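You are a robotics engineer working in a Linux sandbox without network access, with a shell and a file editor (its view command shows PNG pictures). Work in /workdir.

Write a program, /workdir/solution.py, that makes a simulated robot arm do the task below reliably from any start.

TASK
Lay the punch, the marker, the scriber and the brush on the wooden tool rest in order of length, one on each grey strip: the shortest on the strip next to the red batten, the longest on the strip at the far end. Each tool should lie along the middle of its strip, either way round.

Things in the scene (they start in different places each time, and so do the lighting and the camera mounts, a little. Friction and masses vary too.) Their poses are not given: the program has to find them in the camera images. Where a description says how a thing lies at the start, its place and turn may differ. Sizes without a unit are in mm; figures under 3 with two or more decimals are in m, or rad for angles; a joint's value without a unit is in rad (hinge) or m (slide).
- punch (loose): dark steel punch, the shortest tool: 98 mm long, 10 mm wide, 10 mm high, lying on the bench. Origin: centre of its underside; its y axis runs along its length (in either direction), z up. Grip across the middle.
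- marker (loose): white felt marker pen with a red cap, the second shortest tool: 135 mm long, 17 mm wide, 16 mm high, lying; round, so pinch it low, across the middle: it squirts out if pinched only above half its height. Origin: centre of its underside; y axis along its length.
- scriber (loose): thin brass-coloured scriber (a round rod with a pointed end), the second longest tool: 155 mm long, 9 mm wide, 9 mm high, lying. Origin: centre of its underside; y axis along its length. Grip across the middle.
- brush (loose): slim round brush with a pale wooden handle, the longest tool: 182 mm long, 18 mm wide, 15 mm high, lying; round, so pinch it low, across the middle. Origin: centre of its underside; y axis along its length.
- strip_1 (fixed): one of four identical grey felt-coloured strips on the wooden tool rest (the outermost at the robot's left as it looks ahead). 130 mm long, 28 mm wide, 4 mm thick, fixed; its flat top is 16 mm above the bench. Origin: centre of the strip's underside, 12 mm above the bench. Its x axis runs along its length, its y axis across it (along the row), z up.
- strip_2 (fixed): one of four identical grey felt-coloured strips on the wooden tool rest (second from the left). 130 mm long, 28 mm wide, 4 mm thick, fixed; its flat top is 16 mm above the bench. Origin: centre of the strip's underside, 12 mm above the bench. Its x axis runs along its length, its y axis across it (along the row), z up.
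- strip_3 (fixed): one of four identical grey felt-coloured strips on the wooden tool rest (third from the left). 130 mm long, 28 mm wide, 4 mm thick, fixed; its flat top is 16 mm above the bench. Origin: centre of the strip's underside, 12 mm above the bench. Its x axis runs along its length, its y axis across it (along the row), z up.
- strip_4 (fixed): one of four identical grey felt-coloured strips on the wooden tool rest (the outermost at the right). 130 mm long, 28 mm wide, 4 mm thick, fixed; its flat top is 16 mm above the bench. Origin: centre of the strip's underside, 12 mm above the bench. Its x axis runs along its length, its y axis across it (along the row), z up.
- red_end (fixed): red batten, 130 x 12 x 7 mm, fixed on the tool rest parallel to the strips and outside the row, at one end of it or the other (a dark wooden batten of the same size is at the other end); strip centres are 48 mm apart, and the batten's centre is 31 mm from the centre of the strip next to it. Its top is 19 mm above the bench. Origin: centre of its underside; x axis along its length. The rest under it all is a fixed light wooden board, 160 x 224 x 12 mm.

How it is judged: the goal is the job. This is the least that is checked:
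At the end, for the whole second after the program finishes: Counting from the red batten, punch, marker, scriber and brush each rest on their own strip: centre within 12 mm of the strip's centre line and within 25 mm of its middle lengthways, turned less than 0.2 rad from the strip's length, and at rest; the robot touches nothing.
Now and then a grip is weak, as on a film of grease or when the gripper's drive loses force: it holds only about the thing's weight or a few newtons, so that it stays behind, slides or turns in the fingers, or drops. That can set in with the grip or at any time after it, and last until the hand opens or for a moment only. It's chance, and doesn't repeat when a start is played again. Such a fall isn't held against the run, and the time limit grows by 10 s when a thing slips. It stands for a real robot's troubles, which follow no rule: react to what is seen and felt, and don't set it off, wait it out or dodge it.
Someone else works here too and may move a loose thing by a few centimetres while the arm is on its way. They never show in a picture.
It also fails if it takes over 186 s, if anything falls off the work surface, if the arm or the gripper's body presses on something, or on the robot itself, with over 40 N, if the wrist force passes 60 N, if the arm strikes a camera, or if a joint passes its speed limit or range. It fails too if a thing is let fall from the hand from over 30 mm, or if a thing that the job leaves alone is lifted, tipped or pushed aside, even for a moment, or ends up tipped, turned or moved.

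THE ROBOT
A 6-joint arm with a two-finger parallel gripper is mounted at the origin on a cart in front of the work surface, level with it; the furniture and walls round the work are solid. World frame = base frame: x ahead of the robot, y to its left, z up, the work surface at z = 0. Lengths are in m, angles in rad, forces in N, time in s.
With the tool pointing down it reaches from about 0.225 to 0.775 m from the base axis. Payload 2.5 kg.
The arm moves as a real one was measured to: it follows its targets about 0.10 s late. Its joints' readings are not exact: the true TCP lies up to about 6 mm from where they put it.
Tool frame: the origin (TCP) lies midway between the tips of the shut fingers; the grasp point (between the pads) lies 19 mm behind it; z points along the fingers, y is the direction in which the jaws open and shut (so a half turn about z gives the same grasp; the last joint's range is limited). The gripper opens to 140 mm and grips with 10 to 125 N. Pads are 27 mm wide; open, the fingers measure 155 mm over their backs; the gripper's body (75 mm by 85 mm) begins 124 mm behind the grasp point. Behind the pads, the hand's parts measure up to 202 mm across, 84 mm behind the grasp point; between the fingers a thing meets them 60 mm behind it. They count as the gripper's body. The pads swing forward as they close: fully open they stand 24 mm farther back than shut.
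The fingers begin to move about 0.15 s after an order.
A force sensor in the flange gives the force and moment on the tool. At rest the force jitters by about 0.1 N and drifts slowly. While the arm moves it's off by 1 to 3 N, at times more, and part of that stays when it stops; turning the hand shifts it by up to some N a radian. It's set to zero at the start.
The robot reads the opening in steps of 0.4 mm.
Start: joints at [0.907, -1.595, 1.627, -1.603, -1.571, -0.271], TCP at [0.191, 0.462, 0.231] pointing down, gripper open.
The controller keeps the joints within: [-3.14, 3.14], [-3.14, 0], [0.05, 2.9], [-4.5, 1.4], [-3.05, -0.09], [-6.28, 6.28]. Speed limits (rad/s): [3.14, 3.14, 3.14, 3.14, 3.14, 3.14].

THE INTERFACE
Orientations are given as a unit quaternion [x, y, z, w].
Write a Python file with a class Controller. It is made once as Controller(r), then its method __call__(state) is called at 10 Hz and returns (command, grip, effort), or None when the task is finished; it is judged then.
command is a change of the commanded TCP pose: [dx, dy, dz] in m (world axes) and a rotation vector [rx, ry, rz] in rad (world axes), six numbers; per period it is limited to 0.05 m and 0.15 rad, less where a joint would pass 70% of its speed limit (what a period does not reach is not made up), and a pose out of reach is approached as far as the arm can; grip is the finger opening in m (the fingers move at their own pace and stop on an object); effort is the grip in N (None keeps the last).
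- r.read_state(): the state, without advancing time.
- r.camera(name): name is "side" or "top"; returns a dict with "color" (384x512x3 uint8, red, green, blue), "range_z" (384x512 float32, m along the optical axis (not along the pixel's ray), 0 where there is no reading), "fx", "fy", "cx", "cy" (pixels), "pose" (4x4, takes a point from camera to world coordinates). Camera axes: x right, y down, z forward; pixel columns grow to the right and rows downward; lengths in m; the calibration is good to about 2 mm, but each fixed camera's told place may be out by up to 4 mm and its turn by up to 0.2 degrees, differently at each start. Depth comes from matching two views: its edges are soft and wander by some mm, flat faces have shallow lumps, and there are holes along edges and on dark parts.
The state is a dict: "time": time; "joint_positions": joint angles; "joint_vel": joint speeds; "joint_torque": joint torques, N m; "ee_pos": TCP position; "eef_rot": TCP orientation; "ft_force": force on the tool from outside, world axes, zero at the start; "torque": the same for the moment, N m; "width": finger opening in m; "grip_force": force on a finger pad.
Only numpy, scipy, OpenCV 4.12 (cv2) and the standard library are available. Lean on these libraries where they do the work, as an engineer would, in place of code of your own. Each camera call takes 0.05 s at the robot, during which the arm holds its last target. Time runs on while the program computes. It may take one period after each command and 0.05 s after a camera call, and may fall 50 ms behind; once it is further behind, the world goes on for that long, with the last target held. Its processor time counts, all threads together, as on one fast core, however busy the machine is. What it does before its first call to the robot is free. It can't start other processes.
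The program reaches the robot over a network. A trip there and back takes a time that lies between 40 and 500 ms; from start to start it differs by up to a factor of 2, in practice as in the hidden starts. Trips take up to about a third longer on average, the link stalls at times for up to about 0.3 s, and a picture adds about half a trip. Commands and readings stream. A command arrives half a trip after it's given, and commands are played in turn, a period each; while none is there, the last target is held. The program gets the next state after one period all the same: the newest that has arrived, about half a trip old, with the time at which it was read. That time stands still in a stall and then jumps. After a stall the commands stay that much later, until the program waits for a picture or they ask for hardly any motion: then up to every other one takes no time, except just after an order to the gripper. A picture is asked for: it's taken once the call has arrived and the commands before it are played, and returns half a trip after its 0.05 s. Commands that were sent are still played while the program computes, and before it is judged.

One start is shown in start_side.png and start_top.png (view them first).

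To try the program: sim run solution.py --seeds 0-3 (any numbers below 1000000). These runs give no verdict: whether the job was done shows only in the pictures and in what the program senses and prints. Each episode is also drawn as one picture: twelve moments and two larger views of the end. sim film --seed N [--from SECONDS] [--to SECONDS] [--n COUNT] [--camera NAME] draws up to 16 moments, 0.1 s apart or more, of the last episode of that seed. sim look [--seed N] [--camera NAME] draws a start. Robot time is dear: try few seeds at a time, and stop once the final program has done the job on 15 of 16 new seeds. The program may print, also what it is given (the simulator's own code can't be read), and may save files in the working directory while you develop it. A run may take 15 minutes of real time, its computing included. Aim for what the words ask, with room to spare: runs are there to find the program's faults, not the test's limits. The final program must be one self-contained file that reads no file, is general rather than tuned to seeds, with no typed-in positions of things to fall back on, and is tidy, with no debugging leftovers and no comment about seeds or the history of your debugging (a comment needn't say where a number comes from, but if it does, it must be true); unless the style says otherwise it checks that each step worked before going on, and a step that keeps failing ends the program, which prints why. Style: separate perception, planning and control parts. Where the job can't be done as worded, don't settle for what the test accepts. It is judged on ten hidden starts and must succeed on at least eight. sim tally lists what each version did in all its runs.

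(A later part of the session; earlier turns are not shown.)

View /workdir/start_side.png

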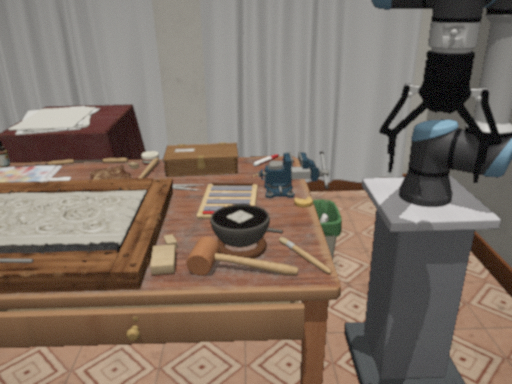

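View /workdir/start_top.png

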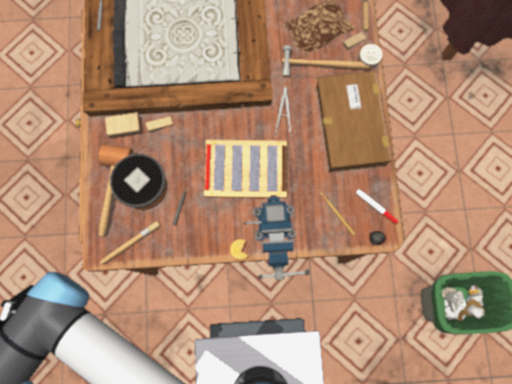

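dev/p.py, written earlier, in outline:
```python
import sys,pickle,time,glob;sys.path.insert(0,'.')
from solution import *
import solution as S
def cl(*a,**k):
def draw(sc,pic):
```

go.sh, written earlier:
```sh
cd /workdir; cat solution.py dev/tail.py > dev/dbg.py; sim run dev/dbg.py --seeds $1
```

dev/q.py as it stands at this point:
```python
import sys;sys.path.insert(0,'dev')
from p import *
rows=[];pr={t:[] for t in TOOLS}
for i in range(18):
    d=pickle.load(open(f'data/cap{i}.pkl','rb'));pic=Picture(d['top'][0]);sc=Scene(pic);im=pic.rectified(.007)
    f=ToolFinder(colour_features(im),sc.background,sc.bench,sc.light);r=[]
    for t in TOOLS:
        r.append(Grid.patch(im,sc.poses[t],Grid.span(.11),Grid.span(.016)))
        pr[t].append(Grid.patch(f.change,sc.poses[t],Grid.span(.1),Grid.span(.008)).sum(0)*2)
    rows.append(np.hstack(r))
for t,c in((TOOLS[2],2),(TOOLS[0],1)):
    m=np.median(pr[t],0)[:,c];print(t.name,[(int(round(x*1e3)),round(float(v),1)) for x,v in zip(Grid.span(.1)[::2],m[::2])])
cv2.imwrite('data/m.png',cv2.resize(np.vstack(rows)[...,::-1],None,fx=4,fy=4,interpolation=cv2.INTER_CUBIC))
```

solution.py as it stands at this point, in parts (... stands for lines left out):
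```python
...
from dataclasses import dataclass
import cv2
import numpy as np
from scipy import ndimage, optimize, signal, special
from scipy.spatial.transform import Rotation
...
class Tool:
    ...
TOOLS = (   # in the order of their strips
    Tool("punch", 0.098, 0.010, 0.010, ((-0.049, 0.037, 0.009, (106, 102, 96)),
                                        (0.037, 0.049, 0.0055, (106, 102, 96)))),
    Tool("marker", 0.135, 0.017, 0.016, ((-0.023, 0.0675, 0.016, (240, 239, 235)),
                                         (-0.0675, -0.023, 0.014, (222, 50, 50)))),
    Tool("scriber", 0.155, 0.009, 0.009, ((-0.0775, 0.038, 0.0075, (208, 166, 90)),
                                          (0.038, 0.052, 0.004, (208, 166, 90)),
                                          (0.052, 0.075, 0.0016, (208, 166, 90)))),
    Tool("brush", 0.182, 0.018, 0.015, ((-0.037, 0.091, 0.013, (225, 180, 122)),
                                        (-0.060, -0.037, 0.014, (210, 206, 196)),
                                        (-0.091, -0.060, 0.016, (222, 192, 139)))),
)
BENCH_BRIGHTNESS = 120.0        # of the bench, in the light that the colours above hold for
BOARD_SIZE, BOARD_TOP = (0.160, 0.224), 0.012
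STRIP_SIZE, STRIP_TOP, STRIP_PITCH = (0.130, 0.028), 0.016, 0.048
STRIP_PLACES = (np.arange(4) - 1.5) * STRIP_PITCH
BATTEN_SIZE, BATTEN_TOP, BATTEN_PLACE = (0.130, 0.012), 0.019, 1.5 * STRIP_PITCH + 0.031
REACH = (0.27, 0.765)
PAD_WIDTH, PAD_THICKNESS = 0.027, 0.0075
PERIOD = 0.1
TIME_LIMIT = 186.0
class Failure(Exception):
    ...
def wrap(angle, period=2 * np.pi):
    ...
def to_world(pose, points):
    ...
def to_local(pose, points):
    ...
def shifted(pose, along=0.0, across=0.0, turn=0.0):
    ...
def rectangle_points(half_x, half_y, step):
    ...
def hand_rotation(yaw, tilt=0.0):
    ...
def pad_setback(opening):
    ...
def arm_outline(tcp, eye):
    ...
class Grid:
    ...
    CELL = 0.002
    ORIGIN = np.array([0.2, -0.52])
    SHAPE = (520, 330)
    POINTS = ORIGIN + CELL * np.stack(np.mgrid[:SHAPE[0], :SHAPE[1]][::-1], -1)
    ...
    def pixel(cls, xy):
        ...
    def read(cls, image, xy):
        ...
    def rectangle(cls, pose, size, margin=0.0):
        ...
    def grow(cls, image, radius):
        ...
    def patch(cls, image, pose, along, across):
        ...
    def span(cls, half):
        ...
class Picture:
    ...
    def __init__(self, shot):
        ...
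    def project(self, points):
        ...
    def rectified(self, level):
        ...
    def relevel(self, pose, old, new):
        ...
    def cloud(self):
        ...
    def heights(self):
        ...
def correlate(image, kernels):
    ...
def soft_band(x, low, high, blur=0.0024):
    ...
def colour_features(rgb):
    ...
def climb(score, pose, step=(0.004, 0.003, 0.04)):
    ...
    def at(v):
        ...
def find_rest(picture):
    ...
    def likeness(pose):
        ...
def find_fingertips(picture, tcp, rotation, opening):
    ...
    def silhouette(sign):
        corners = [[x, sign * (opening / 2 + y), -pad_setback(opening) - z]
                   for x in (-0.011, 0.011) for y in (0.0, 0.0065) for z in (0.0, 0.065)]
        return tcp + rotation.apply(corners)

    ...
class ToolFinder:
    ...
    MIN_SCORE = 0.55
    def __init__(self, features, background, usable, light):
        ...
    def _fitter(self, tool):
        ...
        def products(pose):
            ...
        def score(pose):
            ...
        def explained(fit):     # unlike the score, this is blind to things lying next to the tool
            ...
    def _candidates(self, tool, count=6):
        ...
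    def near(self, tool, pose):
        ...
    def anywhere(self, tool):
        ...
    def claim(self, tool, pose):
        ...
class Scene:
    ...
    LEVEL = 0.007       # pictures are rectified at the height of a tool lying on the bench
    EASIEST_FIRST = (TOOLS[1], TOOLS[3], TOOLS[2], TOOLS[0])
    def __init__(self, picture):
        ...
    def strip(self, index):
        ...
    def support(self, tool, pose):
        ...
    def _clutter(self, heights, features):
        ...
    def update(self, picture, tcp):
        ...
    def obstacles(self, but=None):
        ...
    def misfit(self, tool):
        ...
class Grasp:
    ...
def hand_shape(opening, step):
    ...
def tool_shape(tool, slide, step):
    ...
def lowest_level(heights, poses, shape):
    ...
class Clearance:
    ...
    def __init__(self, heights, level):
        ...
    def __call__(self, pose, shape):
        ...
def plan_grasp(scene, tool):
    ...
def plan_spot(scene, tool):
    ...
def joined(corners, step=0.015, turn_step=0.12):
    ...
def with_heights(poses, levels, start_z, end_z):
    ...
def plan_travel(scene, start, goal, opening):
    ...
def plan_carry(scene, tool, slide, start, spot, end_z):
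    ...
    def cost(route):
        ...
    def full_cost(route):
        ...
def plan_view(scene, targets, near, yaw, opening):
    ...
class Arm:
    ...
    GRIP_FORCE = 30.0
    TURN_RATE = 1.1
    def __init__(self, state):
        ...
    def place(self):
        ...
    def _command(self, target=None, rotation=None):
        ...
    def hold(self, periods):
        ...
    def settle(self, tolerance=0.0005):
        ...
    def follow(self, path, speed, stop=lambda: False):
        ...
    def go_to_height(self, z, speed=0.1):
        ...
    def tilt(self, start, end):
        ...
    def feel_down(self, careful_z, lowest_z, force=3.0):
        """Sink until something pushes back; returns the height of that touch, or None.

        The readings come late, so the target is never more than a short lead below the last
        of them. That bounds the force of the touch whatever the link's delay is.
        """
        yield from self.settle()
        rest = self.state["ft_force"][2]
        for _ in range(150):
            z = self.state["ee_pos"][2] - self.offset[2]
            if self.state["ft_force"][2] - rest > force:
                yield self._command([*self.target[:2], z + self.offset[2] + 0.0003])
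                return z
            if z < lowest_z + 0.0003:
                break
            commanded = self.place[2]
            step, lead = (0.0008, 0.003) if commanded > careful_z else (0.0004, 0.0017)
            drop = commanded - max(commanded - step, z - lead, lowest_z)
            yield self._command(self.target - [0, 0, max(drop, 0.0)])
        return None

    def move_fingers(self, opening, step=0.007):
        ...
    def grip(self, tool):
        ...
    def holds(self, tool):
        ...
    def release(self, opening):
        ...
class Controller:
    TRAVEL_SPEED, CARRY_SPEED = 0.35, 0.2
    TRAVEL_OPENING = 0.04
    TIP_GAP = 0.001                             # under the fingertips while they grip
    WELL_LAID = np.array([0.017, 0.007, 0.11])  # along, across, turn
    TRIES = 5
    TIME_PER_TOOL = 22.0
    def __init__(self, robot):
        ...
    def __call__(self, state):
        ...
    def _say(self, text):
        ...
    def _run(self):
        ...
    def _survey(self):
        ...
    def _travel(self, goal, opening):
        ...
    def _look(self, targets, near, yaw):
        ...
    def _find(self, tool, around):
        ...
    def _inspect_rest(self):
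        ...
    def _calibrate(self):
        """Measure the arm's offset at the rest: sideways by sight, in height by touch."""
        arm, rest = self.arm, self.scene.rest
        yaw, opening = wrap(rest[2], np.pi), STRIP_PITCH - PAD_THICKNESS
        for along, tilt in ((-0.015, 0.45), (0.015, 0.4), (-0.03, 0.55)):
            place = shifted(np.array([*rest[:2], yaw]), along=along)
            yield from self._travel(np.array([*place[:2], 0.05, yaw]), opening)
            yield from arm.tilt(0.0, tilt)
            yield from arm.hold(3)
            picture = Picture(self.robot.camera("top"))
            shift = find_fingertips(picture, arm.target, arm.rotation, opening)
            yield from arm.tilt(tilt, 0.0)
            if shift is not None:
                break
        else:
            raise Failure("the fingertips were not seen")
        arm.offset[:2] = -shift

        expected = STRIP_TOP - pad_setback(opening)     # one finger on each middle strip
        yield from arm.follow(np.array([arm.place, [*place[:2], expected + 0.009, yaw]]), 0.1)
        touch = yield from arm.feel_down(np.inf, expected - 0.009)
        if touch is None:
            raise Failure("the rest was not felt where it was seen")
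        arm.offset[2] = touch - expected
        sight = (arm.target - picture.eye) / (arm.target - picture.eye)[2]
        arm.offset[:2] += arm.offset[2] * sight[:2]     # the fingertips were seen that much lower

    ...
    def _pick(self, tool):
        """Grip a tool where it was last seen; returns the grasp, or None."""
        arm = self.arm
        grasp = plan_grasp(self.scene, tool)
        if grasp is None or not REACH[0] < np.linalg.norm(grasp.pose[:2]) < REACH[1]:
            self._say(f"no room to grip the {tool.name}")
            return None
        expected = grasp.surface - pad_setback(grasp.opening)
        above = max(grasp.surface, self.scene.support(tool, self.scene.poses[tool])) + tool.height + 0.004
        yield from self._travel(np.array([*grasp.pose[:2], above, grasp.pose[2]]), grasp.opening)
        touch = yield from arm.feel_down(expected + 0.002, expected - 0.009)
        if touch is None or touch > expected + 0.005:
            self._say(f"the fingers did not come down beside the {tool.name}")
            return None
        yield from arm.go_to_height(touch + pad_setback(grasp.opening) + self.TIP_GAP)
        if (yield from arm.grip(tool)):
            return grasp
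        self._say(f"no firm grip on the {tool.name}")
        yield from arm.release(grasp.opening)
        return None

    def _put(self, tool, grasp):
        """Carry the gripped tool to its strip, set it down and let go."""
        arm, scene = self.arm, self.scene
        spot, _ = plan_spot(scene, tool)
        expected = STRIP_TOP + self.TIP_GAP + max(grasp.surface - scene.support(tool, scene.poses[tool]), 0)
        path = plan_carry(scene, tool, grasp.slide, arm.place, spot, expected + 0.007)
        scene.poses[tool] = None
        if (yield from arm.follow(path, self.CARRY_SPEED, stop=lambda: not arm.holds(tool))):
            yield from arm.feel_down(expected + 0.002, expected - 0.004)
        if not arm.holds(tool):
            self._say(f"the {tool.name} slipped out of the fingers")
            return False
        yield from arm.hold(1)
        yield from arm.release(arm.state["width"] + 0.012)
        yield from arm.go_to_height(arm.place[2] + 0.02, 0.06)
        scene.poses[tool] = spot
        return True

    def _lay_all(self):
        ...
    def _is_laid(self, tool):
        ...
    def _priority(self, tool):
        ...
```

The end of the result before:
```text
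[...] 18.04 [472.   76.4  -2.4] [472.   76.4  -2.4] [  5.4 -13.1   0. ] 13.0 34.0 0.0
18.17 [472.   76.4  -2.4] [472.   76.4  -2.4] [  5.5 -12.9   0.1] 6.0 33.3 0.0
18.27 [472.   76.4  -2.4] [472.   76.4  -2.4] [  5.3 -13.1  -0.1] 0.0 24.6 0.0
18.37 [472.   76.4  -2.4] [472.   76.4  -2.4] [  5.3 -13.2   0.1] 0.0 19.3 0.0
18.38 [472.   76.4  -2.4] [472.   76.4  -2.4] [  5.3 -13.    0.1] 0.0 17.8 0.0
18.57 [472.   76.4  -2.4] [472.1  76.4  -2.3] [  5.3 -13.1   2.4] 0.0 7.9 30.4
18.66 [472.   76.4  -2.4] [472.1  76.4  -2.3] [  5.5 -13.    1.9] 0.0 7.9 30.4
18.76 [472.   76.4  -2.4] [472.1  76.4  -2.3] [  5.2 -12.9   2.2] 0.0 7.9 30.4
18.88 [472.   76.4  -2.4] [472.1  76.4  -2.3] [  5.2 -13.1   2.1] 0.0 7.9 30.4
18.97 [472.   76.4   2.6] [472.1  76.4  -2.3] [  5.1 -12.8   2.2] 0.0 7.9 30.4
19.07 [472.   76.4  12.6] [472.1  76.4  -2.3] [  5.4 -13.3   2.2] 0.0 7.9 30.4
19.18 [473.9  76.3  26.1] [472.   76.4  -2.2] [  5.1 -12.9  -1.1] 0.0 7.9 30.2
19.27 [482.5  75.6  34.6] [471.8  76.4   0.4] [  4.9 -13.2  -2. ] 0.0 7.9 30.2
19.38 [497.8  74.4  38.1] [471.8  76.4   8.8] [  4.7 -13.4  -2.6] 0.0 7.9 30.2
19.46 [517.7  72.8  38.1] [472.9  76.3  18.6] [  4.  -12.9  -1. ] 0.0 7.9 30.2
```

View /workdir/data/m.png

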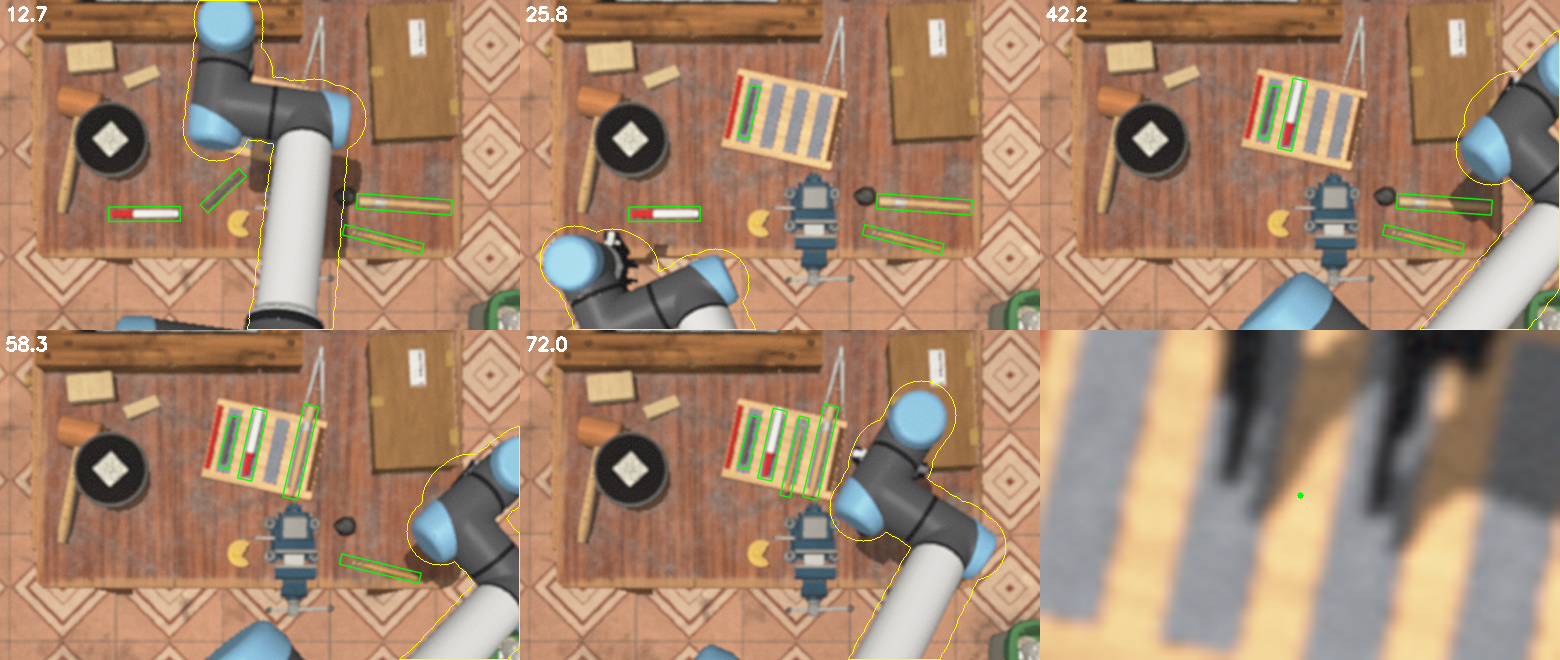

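```bash
cd /workdir; cat > dev/q.py <<'E'
import sys;sys.path.insert(0,'dev')
from p import *
d=pickle.load(open('data/cap0.pkl','rb'));sc=Scene(Picture(d['top'][0]));T=TOOLS[2];p0=sc.poses[T].copy();print(p0)
L=pickle.load(open('data/run_8784dd.pkl','rb'));rows=[]
for t,shot,tcp,poses in L['pics']:
    pic=Picture(shot);im=pic.rectified(.007);f=ToolFinder(colour_features(im),sc.background,sc.bench,sc.light);p=poses['scriber']
    print(t,p,[f._fitter(T)([shifted(p,turn=a)]) for a in(0,np.pi)])
    rows.append(np.hstack([Grid.patch(im,p,Grid.span(.11),Grid.span(.02))[...,::-1],np.uint8((Grid.patch(f.change,p,Grid.span(.11),Grid.span(.02))*250+128).clip(0,255))]))
cv2.imwrite('data/m.png',cv2.resize(np.vstack(rows),None,fx=6,fy=6,interpolation=cv2.INTER_CUBIC))
E
OMP_NUM_THREADS=1 python3 dev/q.py
```

View /workdir/data/m.png

```text
[ 0.38  -0.247  1.333]
12.6667 [ 0.38  -0.247  1.333] [(array([ 0.38 , -0.247,  1.333]), np.float64(0.8664073944091797)), (array([ 0.373, -0.275,  4.476]), np.float64(0.8547446727752686))]
25.7667 [ 0.38  -0.247  1.331] [(array([ 0.38 , -0.247,  1.331]), np.float64(0.8749449253082275)), (array([ 0.373, -0.276,  4.473]), np.float64(0.8605883121490479))]
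42.1583 [ 0.38  -0.248  1.331] [(array([ 0.38 , -0.247,  1.331]), np.float64(0.8751604557037354)), (array([ 0.373, -0.274,  4.474]), np.float64(0.8584926724433899))]
58.2667 [ 0.382 -0.242  1.334] [(array([ 0.381, -0.242,  1.334]), np.float64(0.8539311289787292)), (array([ 0.374, -0.272,  4.475]), np.float64(0.8204047083854675))]
72.05 [ 0.605 -0.03   6.045] [(array([ 0.609, -0.031,  6.045]), np.float64(0.9858152270317078)), (array([ 0.58 , -0.024,  9.185]), np.float64(0.9680532217025757))]
```

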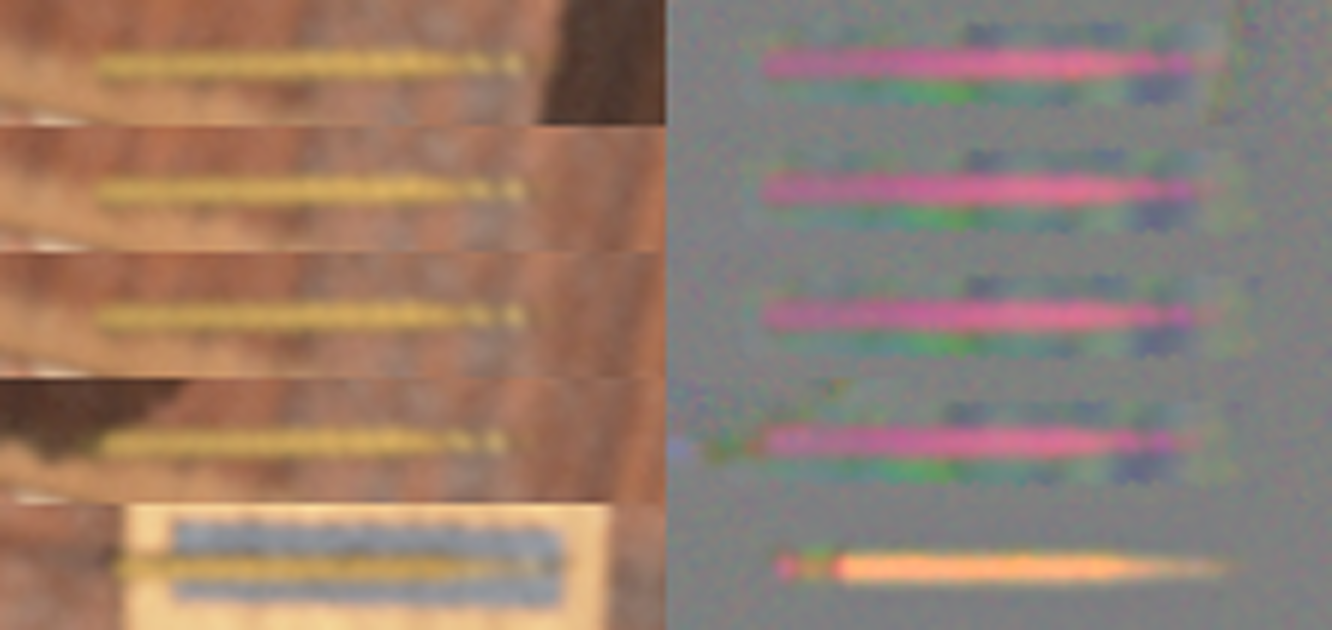

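```bash
cd /workdir; cat > dev/ed.py <<'E'
s=open('/workdir/solution.py').read()
def rep(a,b):
    global s
    assert s.count(a)==1,a
    s=s.replace(a,b)
def save(): open('/workdir/solution.py','w').write(s)
E
python3 - <<'E'
import sys;sys.path.insert(0,'dev')
from ed import *
rep("for x in (-0.011, 0.011) for y in (0.0, 0.0065) for z in (0.0, 0.065)]","for x in (-PAD_WIDTH / 2, PAD_WIDTH / 2) for y in (0.0, PAD_THICKNESS) for z in (0.0, 0.065)]")
rep('''            step, lead = (0.0008, 0.003) if commanded > careful_z else (0.0004, 0.0017)
''','''            step, lead = (0.0006, 0.002) if commanded > careful_z else (0.0003, 0.0011)
''')
rep("for _ in range(150):","for _ in range(200):")
rep("arm.feel_down(expected + 0.002, expected - 0.009)","arm.feel_down(expected + 0.0015, expected - 0.009)")
rep("arm.feel_down(expected + 0.002, expected - 0.004)","arm.feel_down(expected, expected - 0.004)")
rep("arm.feel_down(np.inf, expected - 0.009)","arm.feel_down(-np.inf, expected - 0.009)")
save()
E
bash dev/go.sh 2-5
```

```text
seed 2: ran (92.29 s, 1.6 s of it while the program computed)
  peaks (forces smoothed over 0.04 s; joint_speed as a share of its limit): {'wrist_N': 26.7, 'joint_speed': 0.55}; upsets: ['punch was moved 19 mm at 2.9 s']
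  printed:
          tips [10.  -1.6]
          touch 11.2 (low 6.0) at [591.8  16.7] 7.0-10.7 w 40.4 gf 6
          look [299.4 241.9  60. ] punch(0.91) mv 20; scriber(0.93); brush(0.92)
          touch -0.2 (low -9.6) at [442.3 158.7] 14.2-18.6 w 34.0 gf 4
      20.3 s  no firm grip on the punch
          look [317.3 233.7  60. ] punch(0.91); scriber(0.93); brush(0.92)
          touch -0.3 (low -9.6) at [442.  159.7] 24.0-28.6 w 34.0 gf 6
          touch 17.1 (low 13.0) at [619.5  84.8] 31.8-34.3 w 7.9 gf 31
      35.8 s  laid the punch
          look [257.8 287.3  60. ] punch(0.87) fit 1.9,1.9,-0.019; marker(0.94); scriber(0.93); brush(0.92)
          touch -0.6 (low -10.1) at [382.7 287.2] 39.4-45.4 w 41.2 gf 7
          touch 17.2 (low 13.0) at [610.9  37.6] 49.5-51.7 w 13.6 gf 30
      53.2 s  laid the marker
          look [ 387.6 -305.2   60. ] punch(0.87) fit 2.1,1.8,-0.018; marker(0.96) fit -2.5,-1.4,0.041; scriber(0.93)
          touch 0.1 (low -9.0) at [ 512.6 -230.2] 59.4-63.4 w 21.2 gf 4
          touch 17.4 (low 13.0) at [602.2  -9.6] 67.5-69.7 w 6.8 gf 31
      71.2 s  laid the scriber
          look [ 282.4 -246.5   60. ] punch(0.87) fit 2.1,1.8,-0.018; marker(0.96) fit -2.5,-1.4,0.042; scriber(0.97) fit 2.5,0.5,-0.018; brush(0.92)
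          touch -0.8 (low -10.2) at [ 407.4 -246.5] 75.1-80.5 w 42.0 gf 5
          touch 17.1 (low 13.0) at [602.4 -58.4] 85.3-87.8 w 12.5 gf 30
      89.2 s  laid the brush
          look [ 527.4 -183.4   60. ] punch(0.87) fit 2.1,1.8,-0.018; marker(0.96) fit -2.6,-1.4,0.040; scriber(0.97) fit 2.4,0.5,-0.018; brush(0.91) fit -10.9,1.0,0.011
      90.3 s  done: all four tools lie on their strips
    id af801c offset [-9.   1.6 -3.8]
seed 3: ran (81.57 s, 1.57 s of it while the program computed)
  peaks (forces smoothed over 0.04 s; joint_speed as a share of its limit): {'wrist_N': 23.26, 'joint_speed': 0.52}; upsets: ['punch was moved 25 mm at 2.8 s']
  printed:
          tips [ 1.6 -5.7]
          touch 11.0 (low 6.0) at [616.7  59.6] 7.5-11.3 w 40.4 gf 7
          look [625.2  90.6  60. ] punch(0.87) mv 22; marker(0.97); scriber(0.91); brush(0.90)
          touch -0.1 (low -9.6) at [488.1 134.3] 14.8-19.6 w 34.0 gf 4
          touch 17.3 (low 13.0) at [634.4 -11.8] 23.2-25.6 w 7.9 gf 31
      27.0 s  laid the punch
          look [ 501.3 -281.2   60. ] punch(0.98) fit 2.2,0.4,-0.014; scriber(0.91); brush(0.86)
          touch 0.1 (low -9.4) at [ 502.9 -155.8] 30.4-35.9 w 29.9 gf 5
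          touch 17.1 (low 13.0) at [628.9 132.1] 40.0-42.4 w 12.1 gf 31
      43.9 s  laid the brush
          look [254.7 309.1  60. ] punch(0.98) fit 2.2,0.4,-0.012; marker(0.97); scriber(0.91); brush(0.97) fit 1.6,2.0,0.030
          touch -0.1 (low -9.5) at [379.6 359.3] 47.9-51.9 w 32.9 gf 4
          touch 17.4 (low 13.0) at [630.7  84.2] 56.4-58.7 w 6.8 gf 31
      60.2 s  laid the scriber
          look [ 518.5 -397.7   60. ] punch(0.98) fit 2.1,0.4,-0.014; marker(0.94); scriber(0.98) fit 7.8,0.8,-0.019; brush(0.97) fit 1.6,2.0,0.030
          touch -0.6 (low -10.1) at [ 468.4 -322.7] 63.9-70.0 w 41.2 gf 4
          touch 17.4 (low 13.0) at [632.6  36.2] 74.7-77.0 w 13.6 gf 30
      78.5 s  laid the marker
          look [ 632.6 -138.8   60. ] punch(0.99) fit 2.2,0.4,-0.015; marker(0.97) fit 3.3,0.7,-0.019; scriber(0.98) fit 8.1,0.9,-0.019; brush(0.97) fit 1.6,2.0,0.030
      79.6 s  done: all four tools lie on their strips
    id ce24a4 offset [-0.6  5.9 -3.9]
seed 4: ran (88.68 s, 1.54 s of it while the program computed)
  peaks (forces smoothed over 0.04 s; joint_speed as a share of its limit): {'wrist_N': 23.19, 'joint_speed': 0.52}
  printed:
          tips [-1.2 -1.9]
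          touch 11.1 (low 6.0) at [620.2  69.4] 7.8-11.9 w 40.4 gf 6
          look [395.6 143.9  60. ] punch(0.94); marker(0.96); scriber(0.90)
          touch -0.1 (low -9.6) at [470.3  43.8] 14.9-19.6 w 34.0 gf 4
          touch 17.2 (low 13.0) at [625.1 142.8] 22.9-25.4 w 7.9 gf 31
      26.9 s  laid the punch
          look [279.6 269.3  60. ] punch(0.98) fit -1.1,0.5,-0.025; marker(0.96); scriber(0.90); brush(0.90)
          touch -0.6 (low -10.2) at [404.6 269.4] 30.5-36.9 w 42.0 gf 6
          touch 17.1 (low 13.0) at [645.    0.2] 41.4-44.0 w 12.1 gf 30
      45.5 s  laid the brush
          look [ 416.  -371.3   60. ] punch(0.98) fit -0.9,0.6,-0.024; marker(0.96); brush(0.98) fit -4.2,0.4,0.017
          touch -0.9 (low -10.1) at [ 490.9 -271.4] 51.6-58.5 w 41.2 gf 6
          touch 17.2 (low 13.0) at [631.8  95.3] 63.2-65.7 w 13.6 gf 30
      67.2 s  laid the marker
          look [ 352.9 -365.2   60. ] punch(0.98) fit -0.9,0.6,-0.024; marker(0.98) fit -2.2,-0.1,-0.005; scriber(0.90); brush(0.98) fit -4.1,0.4,0.019
          touch -0.2 (low -9.5) at [ 427.9 -315.2] 71.5-76.1 w 32.9 gf 4
          touch 17.3 (low 13.0) at [638.4  47.7] 81.2-83.9 w 6.8 gf 31
      85.4 s  laid the scriber
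          look [ 663.4 -127.3   60. ] punch(0.98) fit -1.1,0.6,-0.025; marker(0.98) fit -2.2,-0.1,-0.005; scriber(0.99) fit 5.4,0.1,-0.022; brush(0.98) fit -4.2,0.5,0.019
      86.6 s  done: all four tools lie on their strips
    id 397b32 offset [ 2.3  2.1 -3.9]
seed 5: ran (77.0 s, 1.38 s of it while the program computed)
  peaks (forces smoothed over 0.04 s; joint_speed as a share of its limit): {'wrist_N': 21.48, 'joint_speed': 0.44}
  printed:
          tips [ 2.4 -2.1]
          touch 11.1 (low 6.0) at [608.   31.5] 7.1-10.7 w 40.4 gf 7
          look [319.6 247.   60. ] marker(0.96); scriber(0.91); brush(0.88)
          touch -0.0 (low -9.5) at [444.2 122.6] 14.0-17.9 w 32.9 gf 5
          touch 16.1 (low 13.0) at [625.2  53.9] 21.1-23.8 w 8.3 gf 11
      25.4 s  laid the scriber
          look [276.1 258.7  60. ] punch(0.91); marker(0.96); scriber(0.98) fit 3.9,-0.6,-0.020; brush(0.88)
          touch -0.2 (low -9.6) at [426.1 208.7] 28.8-32.9 w 34.0 gf 5
          touch 23.9 (low 13.0) at [615.9 -41.6] 36.8-37.8 w 7.2 gf 35
      39.3 s  laid the punch
          look [ 476.  -341.7   60.4] punch(0.97) fit -1.9,-0.3,-0.028; scriber(0.98) fit 3.6,-0.6,-0.020; brush(0.84)
          touch -0.7 (low -10.2) at [ 450.6 -241.1] 42.7-48.0 w 42.0 gf 6
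          touch 17.2 (low 13.0) at [629.9 101.7] 52.4-55.0 w 12.1 gf 30
      56.5 s  laid the brush
          look [ 477.3 -381.    65. ] punch(0.97) fit -2.1,-0.2,-0.027; marker(0.91); scriber(0.98) fit 3.6,-0.6,-0.020; brush(0.97) fit 2.1,-0.5,0.029
          touch -0.6 (low -10.1) at [ 427.2 -305.8] 60.2-65.9 w 41.2 gf 5
          touch 17.3 (low 13.0) at [620.6   6.2] 70.0-72.5 w 13.6 gf 31
      74.0 s  laid the marker
          look [ 620.6 -168.8   60. ] punch(0.81) fit -4.1,-0.9,-0.003; marker(0.96) fit 2.9,0.1,0.012; scriber(0.98) fit 3.6,-0.6,-0.020; brush(0.97) fit 2.1,-0.5,0.029
      75.1 s  done: all four tools lie on their strips
    id 96e788 offset [-1.3  2.2 -3.9]
seed 2 drawn, picture: /workdir/pics/film_25_2.png
seed 3 drawn, picture: /workdir/pics/film_25_3.png
seed 4 drawn, picture: /workdir/pics/film_25_4.png
seed 5 drawn, picture: /workdir/pics/film_25_5.png
4 run
```

```bash
cd /workdir; python3 dev/r.py af801c 18.4 21; echo; python3 dev/r.py 96e788 18.5 25|awk 'NR%2'; echo;  python3 dev/r.py 96e788 33.5 39; python3 dev/r.py 96e788; sim film --seed 5 --from 33.5 --to 39.5 --n 12 --camera side
```

View /workdir/data/m.png

```text
18.49 [433.3 160.3  -4.9] [433.3 160.3  -4. ] [-3.2 -1.3  4. ] 34.0 34.0 1.7
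18.59 [433.3 160.3  -3.7] [433.3 160.3  -4. ] [-4.9 -1.5  8.2] 34.0 34.0 3.8
18.69 [433.3 160.3  -3.2] [433.4 160.4  -4.1] [-7.7 -2.1 14.6] 34.0 34.0 7.0
18.78 [433.3 160.3  -2.8] [433.4 160.4  -4.2] [-10.5  -2.4  20.8] 34.0 34.0 10.1
18.9 [433.3 160.3  -2.4] [433.3 160.3  -3.9] [-3.8 -1.5  3.4] 34.0 34.0 1.5
18.97 [433.3 160.3  -2.4] [433.3 160.3  -3.6] [-1.7 -0.7  0.3] 34.0 34.0 0.0
18.97 [433.3 160.3  -2.4] [433.3 160.3  -3.6] [-1.7 -0.7  0.3] 27.0 34.0 0.0
19.19 [433.3 160.3  -2.4] [433.3 160.3  -2.7] [-1.9 -1.   0. ] 20.0 34.0 0.0
19.28 [433.3 160.3  -2.4] [433.3 160.3  -2.4] [-2.  -0.9  0. ] 13.0 34.0 0.0
19.38 [433.3 160.3  -2.4] [433.3 160.3  -2.3] [-1.6 -1.1 -0.1] 6.0 34.0 0.0
19.5 [433.3 160.3  -2.4] [433.3 160.3  -2.3] [-1.7 -1.1 -0. ] 0.0 26.8 0.0
19.6 [433.3 160.3  -2.4] [433.3 160.3  -2.3] [-1.8 -0.9  0. ] 0.0 20.0 0.0
19.69 [433.3 160.3  -2.4] [433.3 160.3  -2.3] [-1.8 -1.1 -0.1] 0.0 12.9 0.0
19.8 [433.3 160.3  -2.4] [433.4 160.3  -2.2] [-1.7 -1.   2.2] 0.0 7.9 30.4
19.88 [433.3 160.3  -2.4] [433.4 160.3  -2.2] [-1.6 -0.9  2.2] 0.0 7.9 30.4
20.0 [433.3 160.3  -2.4] [433.4 160.3  -2.3] [-1.4 -1.3 -0.4] 0.0 9.4 9.9
20.1 [433.3 160.3  -2.4] [433.3 160.3  -2.3] [-1.5 -1.3 -0.1] 0.0 9.8 1.4
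20.2 [433.3 160.3  -2.4] [433.3 160.3  -2.4] [-1.6 -1.2 -0. ] 0.0 9.8 1.3
20.3 [433.3 160.3  -2.4] [433.3 160.3  -2.3] [-1.7 -1.3 -0. ] 0.0 9.8 1.3
20.38 [433.3 160.3  -2.4] [433.3 160.3  -2.3] [-1.8 -1.3 -0.1] 13.8 9.8 1.3
20.49 [433.3 160.3  -2.4] [433.3 160.3  -2.3] [-1.6 -1.2 -0.2] 17.8 9.8 1.3
20.6 [433.3 160.3  -2.4] [433.3 160.3  -2.3] [-1.6 -1.3 -0.1] 21.8 9.8 1.3
20.69 [433.3 160.3  -2.4] [433.3 160.3  -2.3] [-1.7 -1.2 -0.2] 25.8 9.8 1.3
20.79 [433.3 160.3  -2.4] [433.3 160.3  -2.3] [-1.7 -1.1 -0.3] 29.8 14.0 0.0
20.9 [433.3 160.3  -2.4] [433.3 160.3  -2.4] [-1.8 -1.5 -0. ] 33.8 17.8 0.0
20.99 [433.3 160.3  -2.4] [433.3 160.3  -2.3] [-1.8 -1.4 -0.4] 34.0 21.9 0.0

18.57 [442.9 124.7  -2.4] [442.9 124.7  -2.4] [ 4.5 -3.9  0.2] 12.0 32.9 0.0
18.77 [442.9 124.7  -2.4] [442.9 124.7  -2.4] [ 4.3 -4.   0.3] 0.0 24.9 0.0
18.97 [442.9 124.7  -2.4] [442.9 124.7  -2.4] [ 4.4 -3.9 -0. ] 0.0 12.1 0.0
19.17 [442.9 124.7  -2.4] [443.1 124.7  -2.2] [ 4.4 -4.   1.9] 0.0 6.8 30.1
19.38 [442.9 124.7  -2.4] [443.1 124.7  -2.2] [ 4.5 -3.7  1.8] 0.0 6.8 30.1
19.57 [442.9 124.7  12.6] [443.1 124.7  -2.2] [ 4.4 -3.7  2. ] 0.0 6.8 30.1
19.77 [452.9 121.   34.6] [442.7 124.7   0.9] [ 4.7 -3.3 -1.7] 0.0 6.8 29.9
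19.98 [486.  108.4  38.1] [444.5 124.2  21.6] [ 3.5 -3.9 -0. ] 0.0 6.8 29.9
20.12 [523.4  94.2  38.1] [455.7 120.1  34.4] [ 2.7 -4.   0.3] 0.0 6.8 29.9
20.36 [560.8  80.1  38.1] [494.4 105.4  38.3] [ 4.7 -4.   0.3] 0.0 6.8 29.9
20.56 [598.2  65.9  38.1] [531.7  91.2  38.2] [ 3.9 -2.4  1. ] 0.0 6.8 29.9
20.77 [621.6  57.   29. ] [570.7  76.4  38.2] [ 3.9 -2.5 -1.8] 0.0 6.8 29.9
20.95 [624.   56.1  20.1] [603.3  64.   36.9] [ 4.7 -2.2  1.1] 0.0 6.8 29.9
21.17 [624.   56.1  20.1] [622.4  56.6  25.8] [ 4.9 -2.   0.4] 0.0 6.8 29.9
21.36 [624.   56.1  20.1] [623.8  56.1  20.2] [ 4.3 -1.1  0.2] 0.0 6.8 29.9
21.54 [624.   56.1  18.9] [624.   56.1  20.1] [ 4.1 -1.2  0.2] 0.0 6.8 29.9
21.77 [624.   56.1  18.1] [624.   56.1  19.7] [ 3.8 -1.3  0.6] 0.0 6.8 29.9
21.98 [624.   56.1  17.2] [623.9  56.1  18.5] [ 3.9 -1.3  0.1] 0.0 6.8 29.9
22.16 [624.   56.1  16.3] [624.   56.1  17.9] [ 4.1 -1.2  0.1] 0.0 6.8 29.9
22.37 [624.   56.1  15.6] [623.9  56.1  16.8] [ 4.1 -1.3  0.4] 0.0 6.8 29.9
22.57 [624.   56.1  14.4] [623.9  56.1  16. ] [ 3.9 -1.5  0.1] 0.0 6.8 29.9
22.76 [624.   56.1  13.7] [624.   56.1  15.3] [ 4.1 -1.5  0.4] 0.0 7.9 10.6
22.98 [624.   56.1  12.7] [623.9  56.1  14.2] [ 3.9 -1.5 -0. ] 0.0 7.9 10.5
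23.16 [624.   56.1  12.7] [624.   56.1  13.5] [ 3.7 -1.5 -0.1] 0.0 7.9 10.5
23.38 [624.   56.1  12.1] [624.   56.1  12.8] [ 3.6 -1.4  1.6] 0.0 7.9 10.5
23.57 [624.   56.1  11.7] [624.   56.1  12.6] [ 3.7 -1.6  1.6] 0.0 7.9 10.5
23.77 [624.   56.1  11.3] [624.2  56.1  12.2] [ 3.5 -1.6  4.4] 0.0 8.3 10.9
23.97 [624.   56.1  12.5] [624.4  56.   12.1] [ 3.2 -1.7  6.9] 0.0 8.3 10.8
24.16 [624.   56.1  12.5] [624.2  56.1  12.3] [ 3.6 -2.   0.9] 16.3 8.3 6.9
24.38 [624.   56.1  12.5] [624.   56.1  12.5] [ 3.6 -1.7 -0.1] 20.3 7.9 10.2
24.56 [624.   56.1  12.5] [624.   56.1  12.5] [ 3.8 -1.8  0.3] 20.3 16.3 0.0
24.77 [624.   56.1  14.5] [624.   56.1  12.5] [ 3.6 -1.6  0.3] 20.3 20.4 0.0
24.95 [624.   56.1  24.5] [624.   56.1  12.5] [ 3.9 -1.6  0.4] 20.3 20.4 0.0

33.52 [424.8 210.9  -2.4] [424.8 210.9  -2.7] [ 4.5 -3.  -0.2] 20.0 34.0 0.0
33.62 [424.8 210.9  -2.4] [424.8 210.9  -2.5] [ 4.4 -2.9 -0.4] 13.0 34.0 0.0
33.73 [424.8 210.9  -2.4] [424.8 210.9  -2.4] [ 4.2 -3.1  0. ] 6.0 34.0 0.0
33.82 [424.8 210.9  -2.4] [424.8 210.9  -2.4] [ 4.5 -3.  -0.3] 0.0 27.2 0.0
33.92 [424.8 210.9  -2.4] [424.8 210.9  -2.4] [ 4.5 -3.2 -0.4] 0.0 20.0 0.0
33.94 [424.8 210.9  -2.4] [424.8 210.9  -2.4] [ 4.5 -3.   0. ] 0.0 19.3 0.0
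34.13 [424.8 210.9  -2.4] [425.  210.9  -2.3] [ 4.7 -2.7  1.9] 0.0 7.9 30.5
34.23 [424.8 210.9  -2.4] [425.  210.9  -2.3] [ 4.6 -2.7  1.9] 0.0 7.9 30.5
34.33 [424.8 210.9  -2.4] [425.  210.9  -2.3] [ 4.6 -2.6  1.8] 0.0 7.9 30.5
34.43 [424.8 210.9  -2.4] [425.  210.9  -2.3] [ 4.6 -2.6  1.8] 0.0 7.9 30.5
34.51 [424.8 210.9   2.6] [425.  210.9  -2.3] [ 4.6 -2.5  1.9] 0.0 7.9 30.5
34.62 [424.8 210.9  12.6] [425.  210.9  -2.3] [ 4.6 -2.6  1.8] 0.0 7.9 30.5
34.73 [425.4 209.   26.1] [424.9 210.9  -2.2] [ 4.7 -2.9 -1.5] 0.0 7.9 30.3
34.83 [428.2 200.8  34.6] [424.6 210.8   0.8] [ 5.  -3.2 -2.1] 0.0 7.9 30.3
34.9 [433.  186.3  38.1] [424.6 210.8   5.7] [ 4.6 -2.6 -1.4] 0.0 7.9 30.3
35.02 [439.3 167.3  38.1] [425.1 209.7  19.7] [ 4.3 -1.8 -1.5] 0.0 7.9 30.3
35.12 [445.6 148.3  38.1] [427.2 204.3  30.3] [ 4.  -1.3 -0.6] 0.0 7.9 30.3
35.21 [451.9 129.4  38.1] [430.3 195.1  35.5] [ 4.3 -1.9 -0.9] 0.0 7.9 30.3
35.3 [458.2 110.4  38.1] [435.2 180.7  37.8] [ 4.3 -2.1 -0.1] 0.0 7.9 30.3
35.42 [464.5  91.4  38.1] [442.8 157.4  38.1] [ 4.9 -1.8 -0.2] 0.0 7.9 30.3
35.53 [470.9  72.4  38.1] [449.6 136.8  38.1] [ 4.7 -2.2 -0.8] 0.0 7.9 30.3
35.63 [479.3  55.1  38.1] [455.9 117.8  38.1] [ 4.  -2.7 -1. ] 0.0 7.9 30.3
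35.72 [491.2  40.5  38.1] [461.2 102.   38.1] [ 3.9 -2.3 -0.2] 0.0 7.9 30.3
35.83 [506.7  28.7  38.1] [468.   81.5  38. ] [ 4.5 -3.5 -1.1] 0.0 7.9 30.3
35.92 [523.6  18.   38.1] [474.8  65.   38.1] [ 4.1 -2.3 -0.6] 0.0 7.9 30.3
36.02 [540.5   7.4  38.1] [485.9  47.7  38.1] [ 4.6 -1.9 -1.5] 0.0 7.9 30.3
36.12 [557.4  -3.3  38.1] [499.6  34.6  38.2] [ 4.3 -2.2 -2.1] 0.0 7.9 30.3
36.22 [574.3 -14.   38.1] [514.3  24.1  38.2] [ 4.4 -3.3 -0.3] 0.0 7.9 30.3
36.33 [591.2 -24.7  38.1] [533.9  11.6  38.2] [ 4.4 -2.  -0.2] 0.0 7.9 30.3
36.42 [604.7 -33.1  35. ] [549.4   1.8  38.2] [ 4.8 -1.9 -1. ] 0.0 7.9 30.3
36.52 [612.5 -38.1  29. ] [566.3  -8.9  38.2] [ 3.2 -2.1 -0.1] 0.0 7.9 30.3
36.63 [614.6 -39.4  23. ] [584.6 -20.4  38.1] [ 3.5 -2.1 -0.3] 0.0 7.9 30.3
36.73 [614.6 -39.4  20.1] [599.3 -29.7  36.1] [ 4.  -2.2  0.3] 0.0 7.9 30.3
36.83 [614.6 -39.4  20.1] [608.5 -35.6  31.7] [ 4.1 -2.6 -0.7] 0.0 7.9 30.3
36.93 [614.6 -39.4  20.1] [613.4 -38.8  25.3] [ 4.4 -1.9 -0.4] 0.0 7.9 30.3
37.02 [614.6 -39.4  20.1] [614.3 -39.4  21.5] [ 3.6 -1.5 -0.6] 0.0 7.9 30.2
37.13 [614.6 -39.4  20.1] [614.5 -39.4  20.1] [ 3.7 -1.3 -0.6] 0.0 7.9 30.3
37.19 [614.6 -39.4  19.5] [614.5 -39.4  20. ] [ 3.8 -1.2 -0.3] 0.0 7.9 30.3
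37.19 [614.6 -39.4  18.9] [614.5 -39.4  20. ] [ 3.8 -1.2 -0.3] 0.0 7.9 30.3
37.42 [614.6 -39.4  18.3] [614.7 -39.5  20.2] [ 3.8 -1.3  1.2] 0.0 7.2 33.5
37.52 [614.6 -39.4  18.2] [614.7 -39.5  20.2] [ 3.9 -1.4  1.4] 0.0 7.2 33.5
37.58 [614.6 -39.4  18.2] [614.7 -39.5  20.2] [ 3.7 -1.5  1.9] 0.0 7.2 33.5
37.71 [614.6 -39.4  18.2] [614.9 -39.5  20. ] [ 2.1 -0.8  9. ] 0.0 7.2 34.2
37.82 [614.6 -39.4  20.3] [615.2 -39.6  19.9] [ 0.9 -0.7 14.8] 0.0 7.2 34.7
37.92 [614.6 -39.4  20.3] [615.5 -39.7  19.8] [-0.1 -0.7 19. ] 0.0 7.2 35.2
37.99 [614.6 -39.4  20.3] [615.6 -39.7  19.8] [-0.3 -0.5 19.3] 11.2 7.2 35.2
38.11 [614.6 -39.4  20.3] [615.5 -39.7  19.9] [ 2.7 -1.1 11.7] 15.2 7.2 34.5
38.23 [614.6 -39.4  20.3] [614.8 -39.5  20.3] [ 3.4 -1.6 -0.4] 19.2 7.2 33.3
38.33 [614.6 -39.4  20.3] [614.7 -39.4  20.3] [ 3.7 -1.5 -0.5] 19.2 7.2 33.3
38.42 [614.6 -39.4  20.3] [614.6 -39.4  20.3] [ 3.7 -1.8  0.1] 19.2 10.6 0.0
38.52 [614.6 -39.4  20.3] [614.7 -39.4  20.3] [ 3.8 -1.6  0. ] 19.2 14.7 0.0
38.63 [614.6 -39.4  20.3] [614.6 -39.4  20.3] [ 3.7 -1.4 -0. ] 19.2 18.9 0.0
38.73 [614.6 -39.4  22.3] [614.6 -39.4  20.3] [ 3.7 -1.6  0.2] 19.2 19.3 0.0
38.82 [614.6 -39.4  26.3] [614.6 -39.4  20.3] [ 3.8 -1.8  0.1] 19.2 19.3 0.0
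38.92 [614.6 -39.4  32.3] [614.6 -39.5  20.3] [ 3.5 -1.6  0.1] 19.2 19.3 0.0
[(np.float64(10.9), 21), (np.float64(18.1), 18), (np.float64(33.1), 20), (np.float64(38.0), 19), (np.float64(48.2), 22), (np.float64(66.1), 18)]
picture: /workdir/pics/part_0_5.png
```

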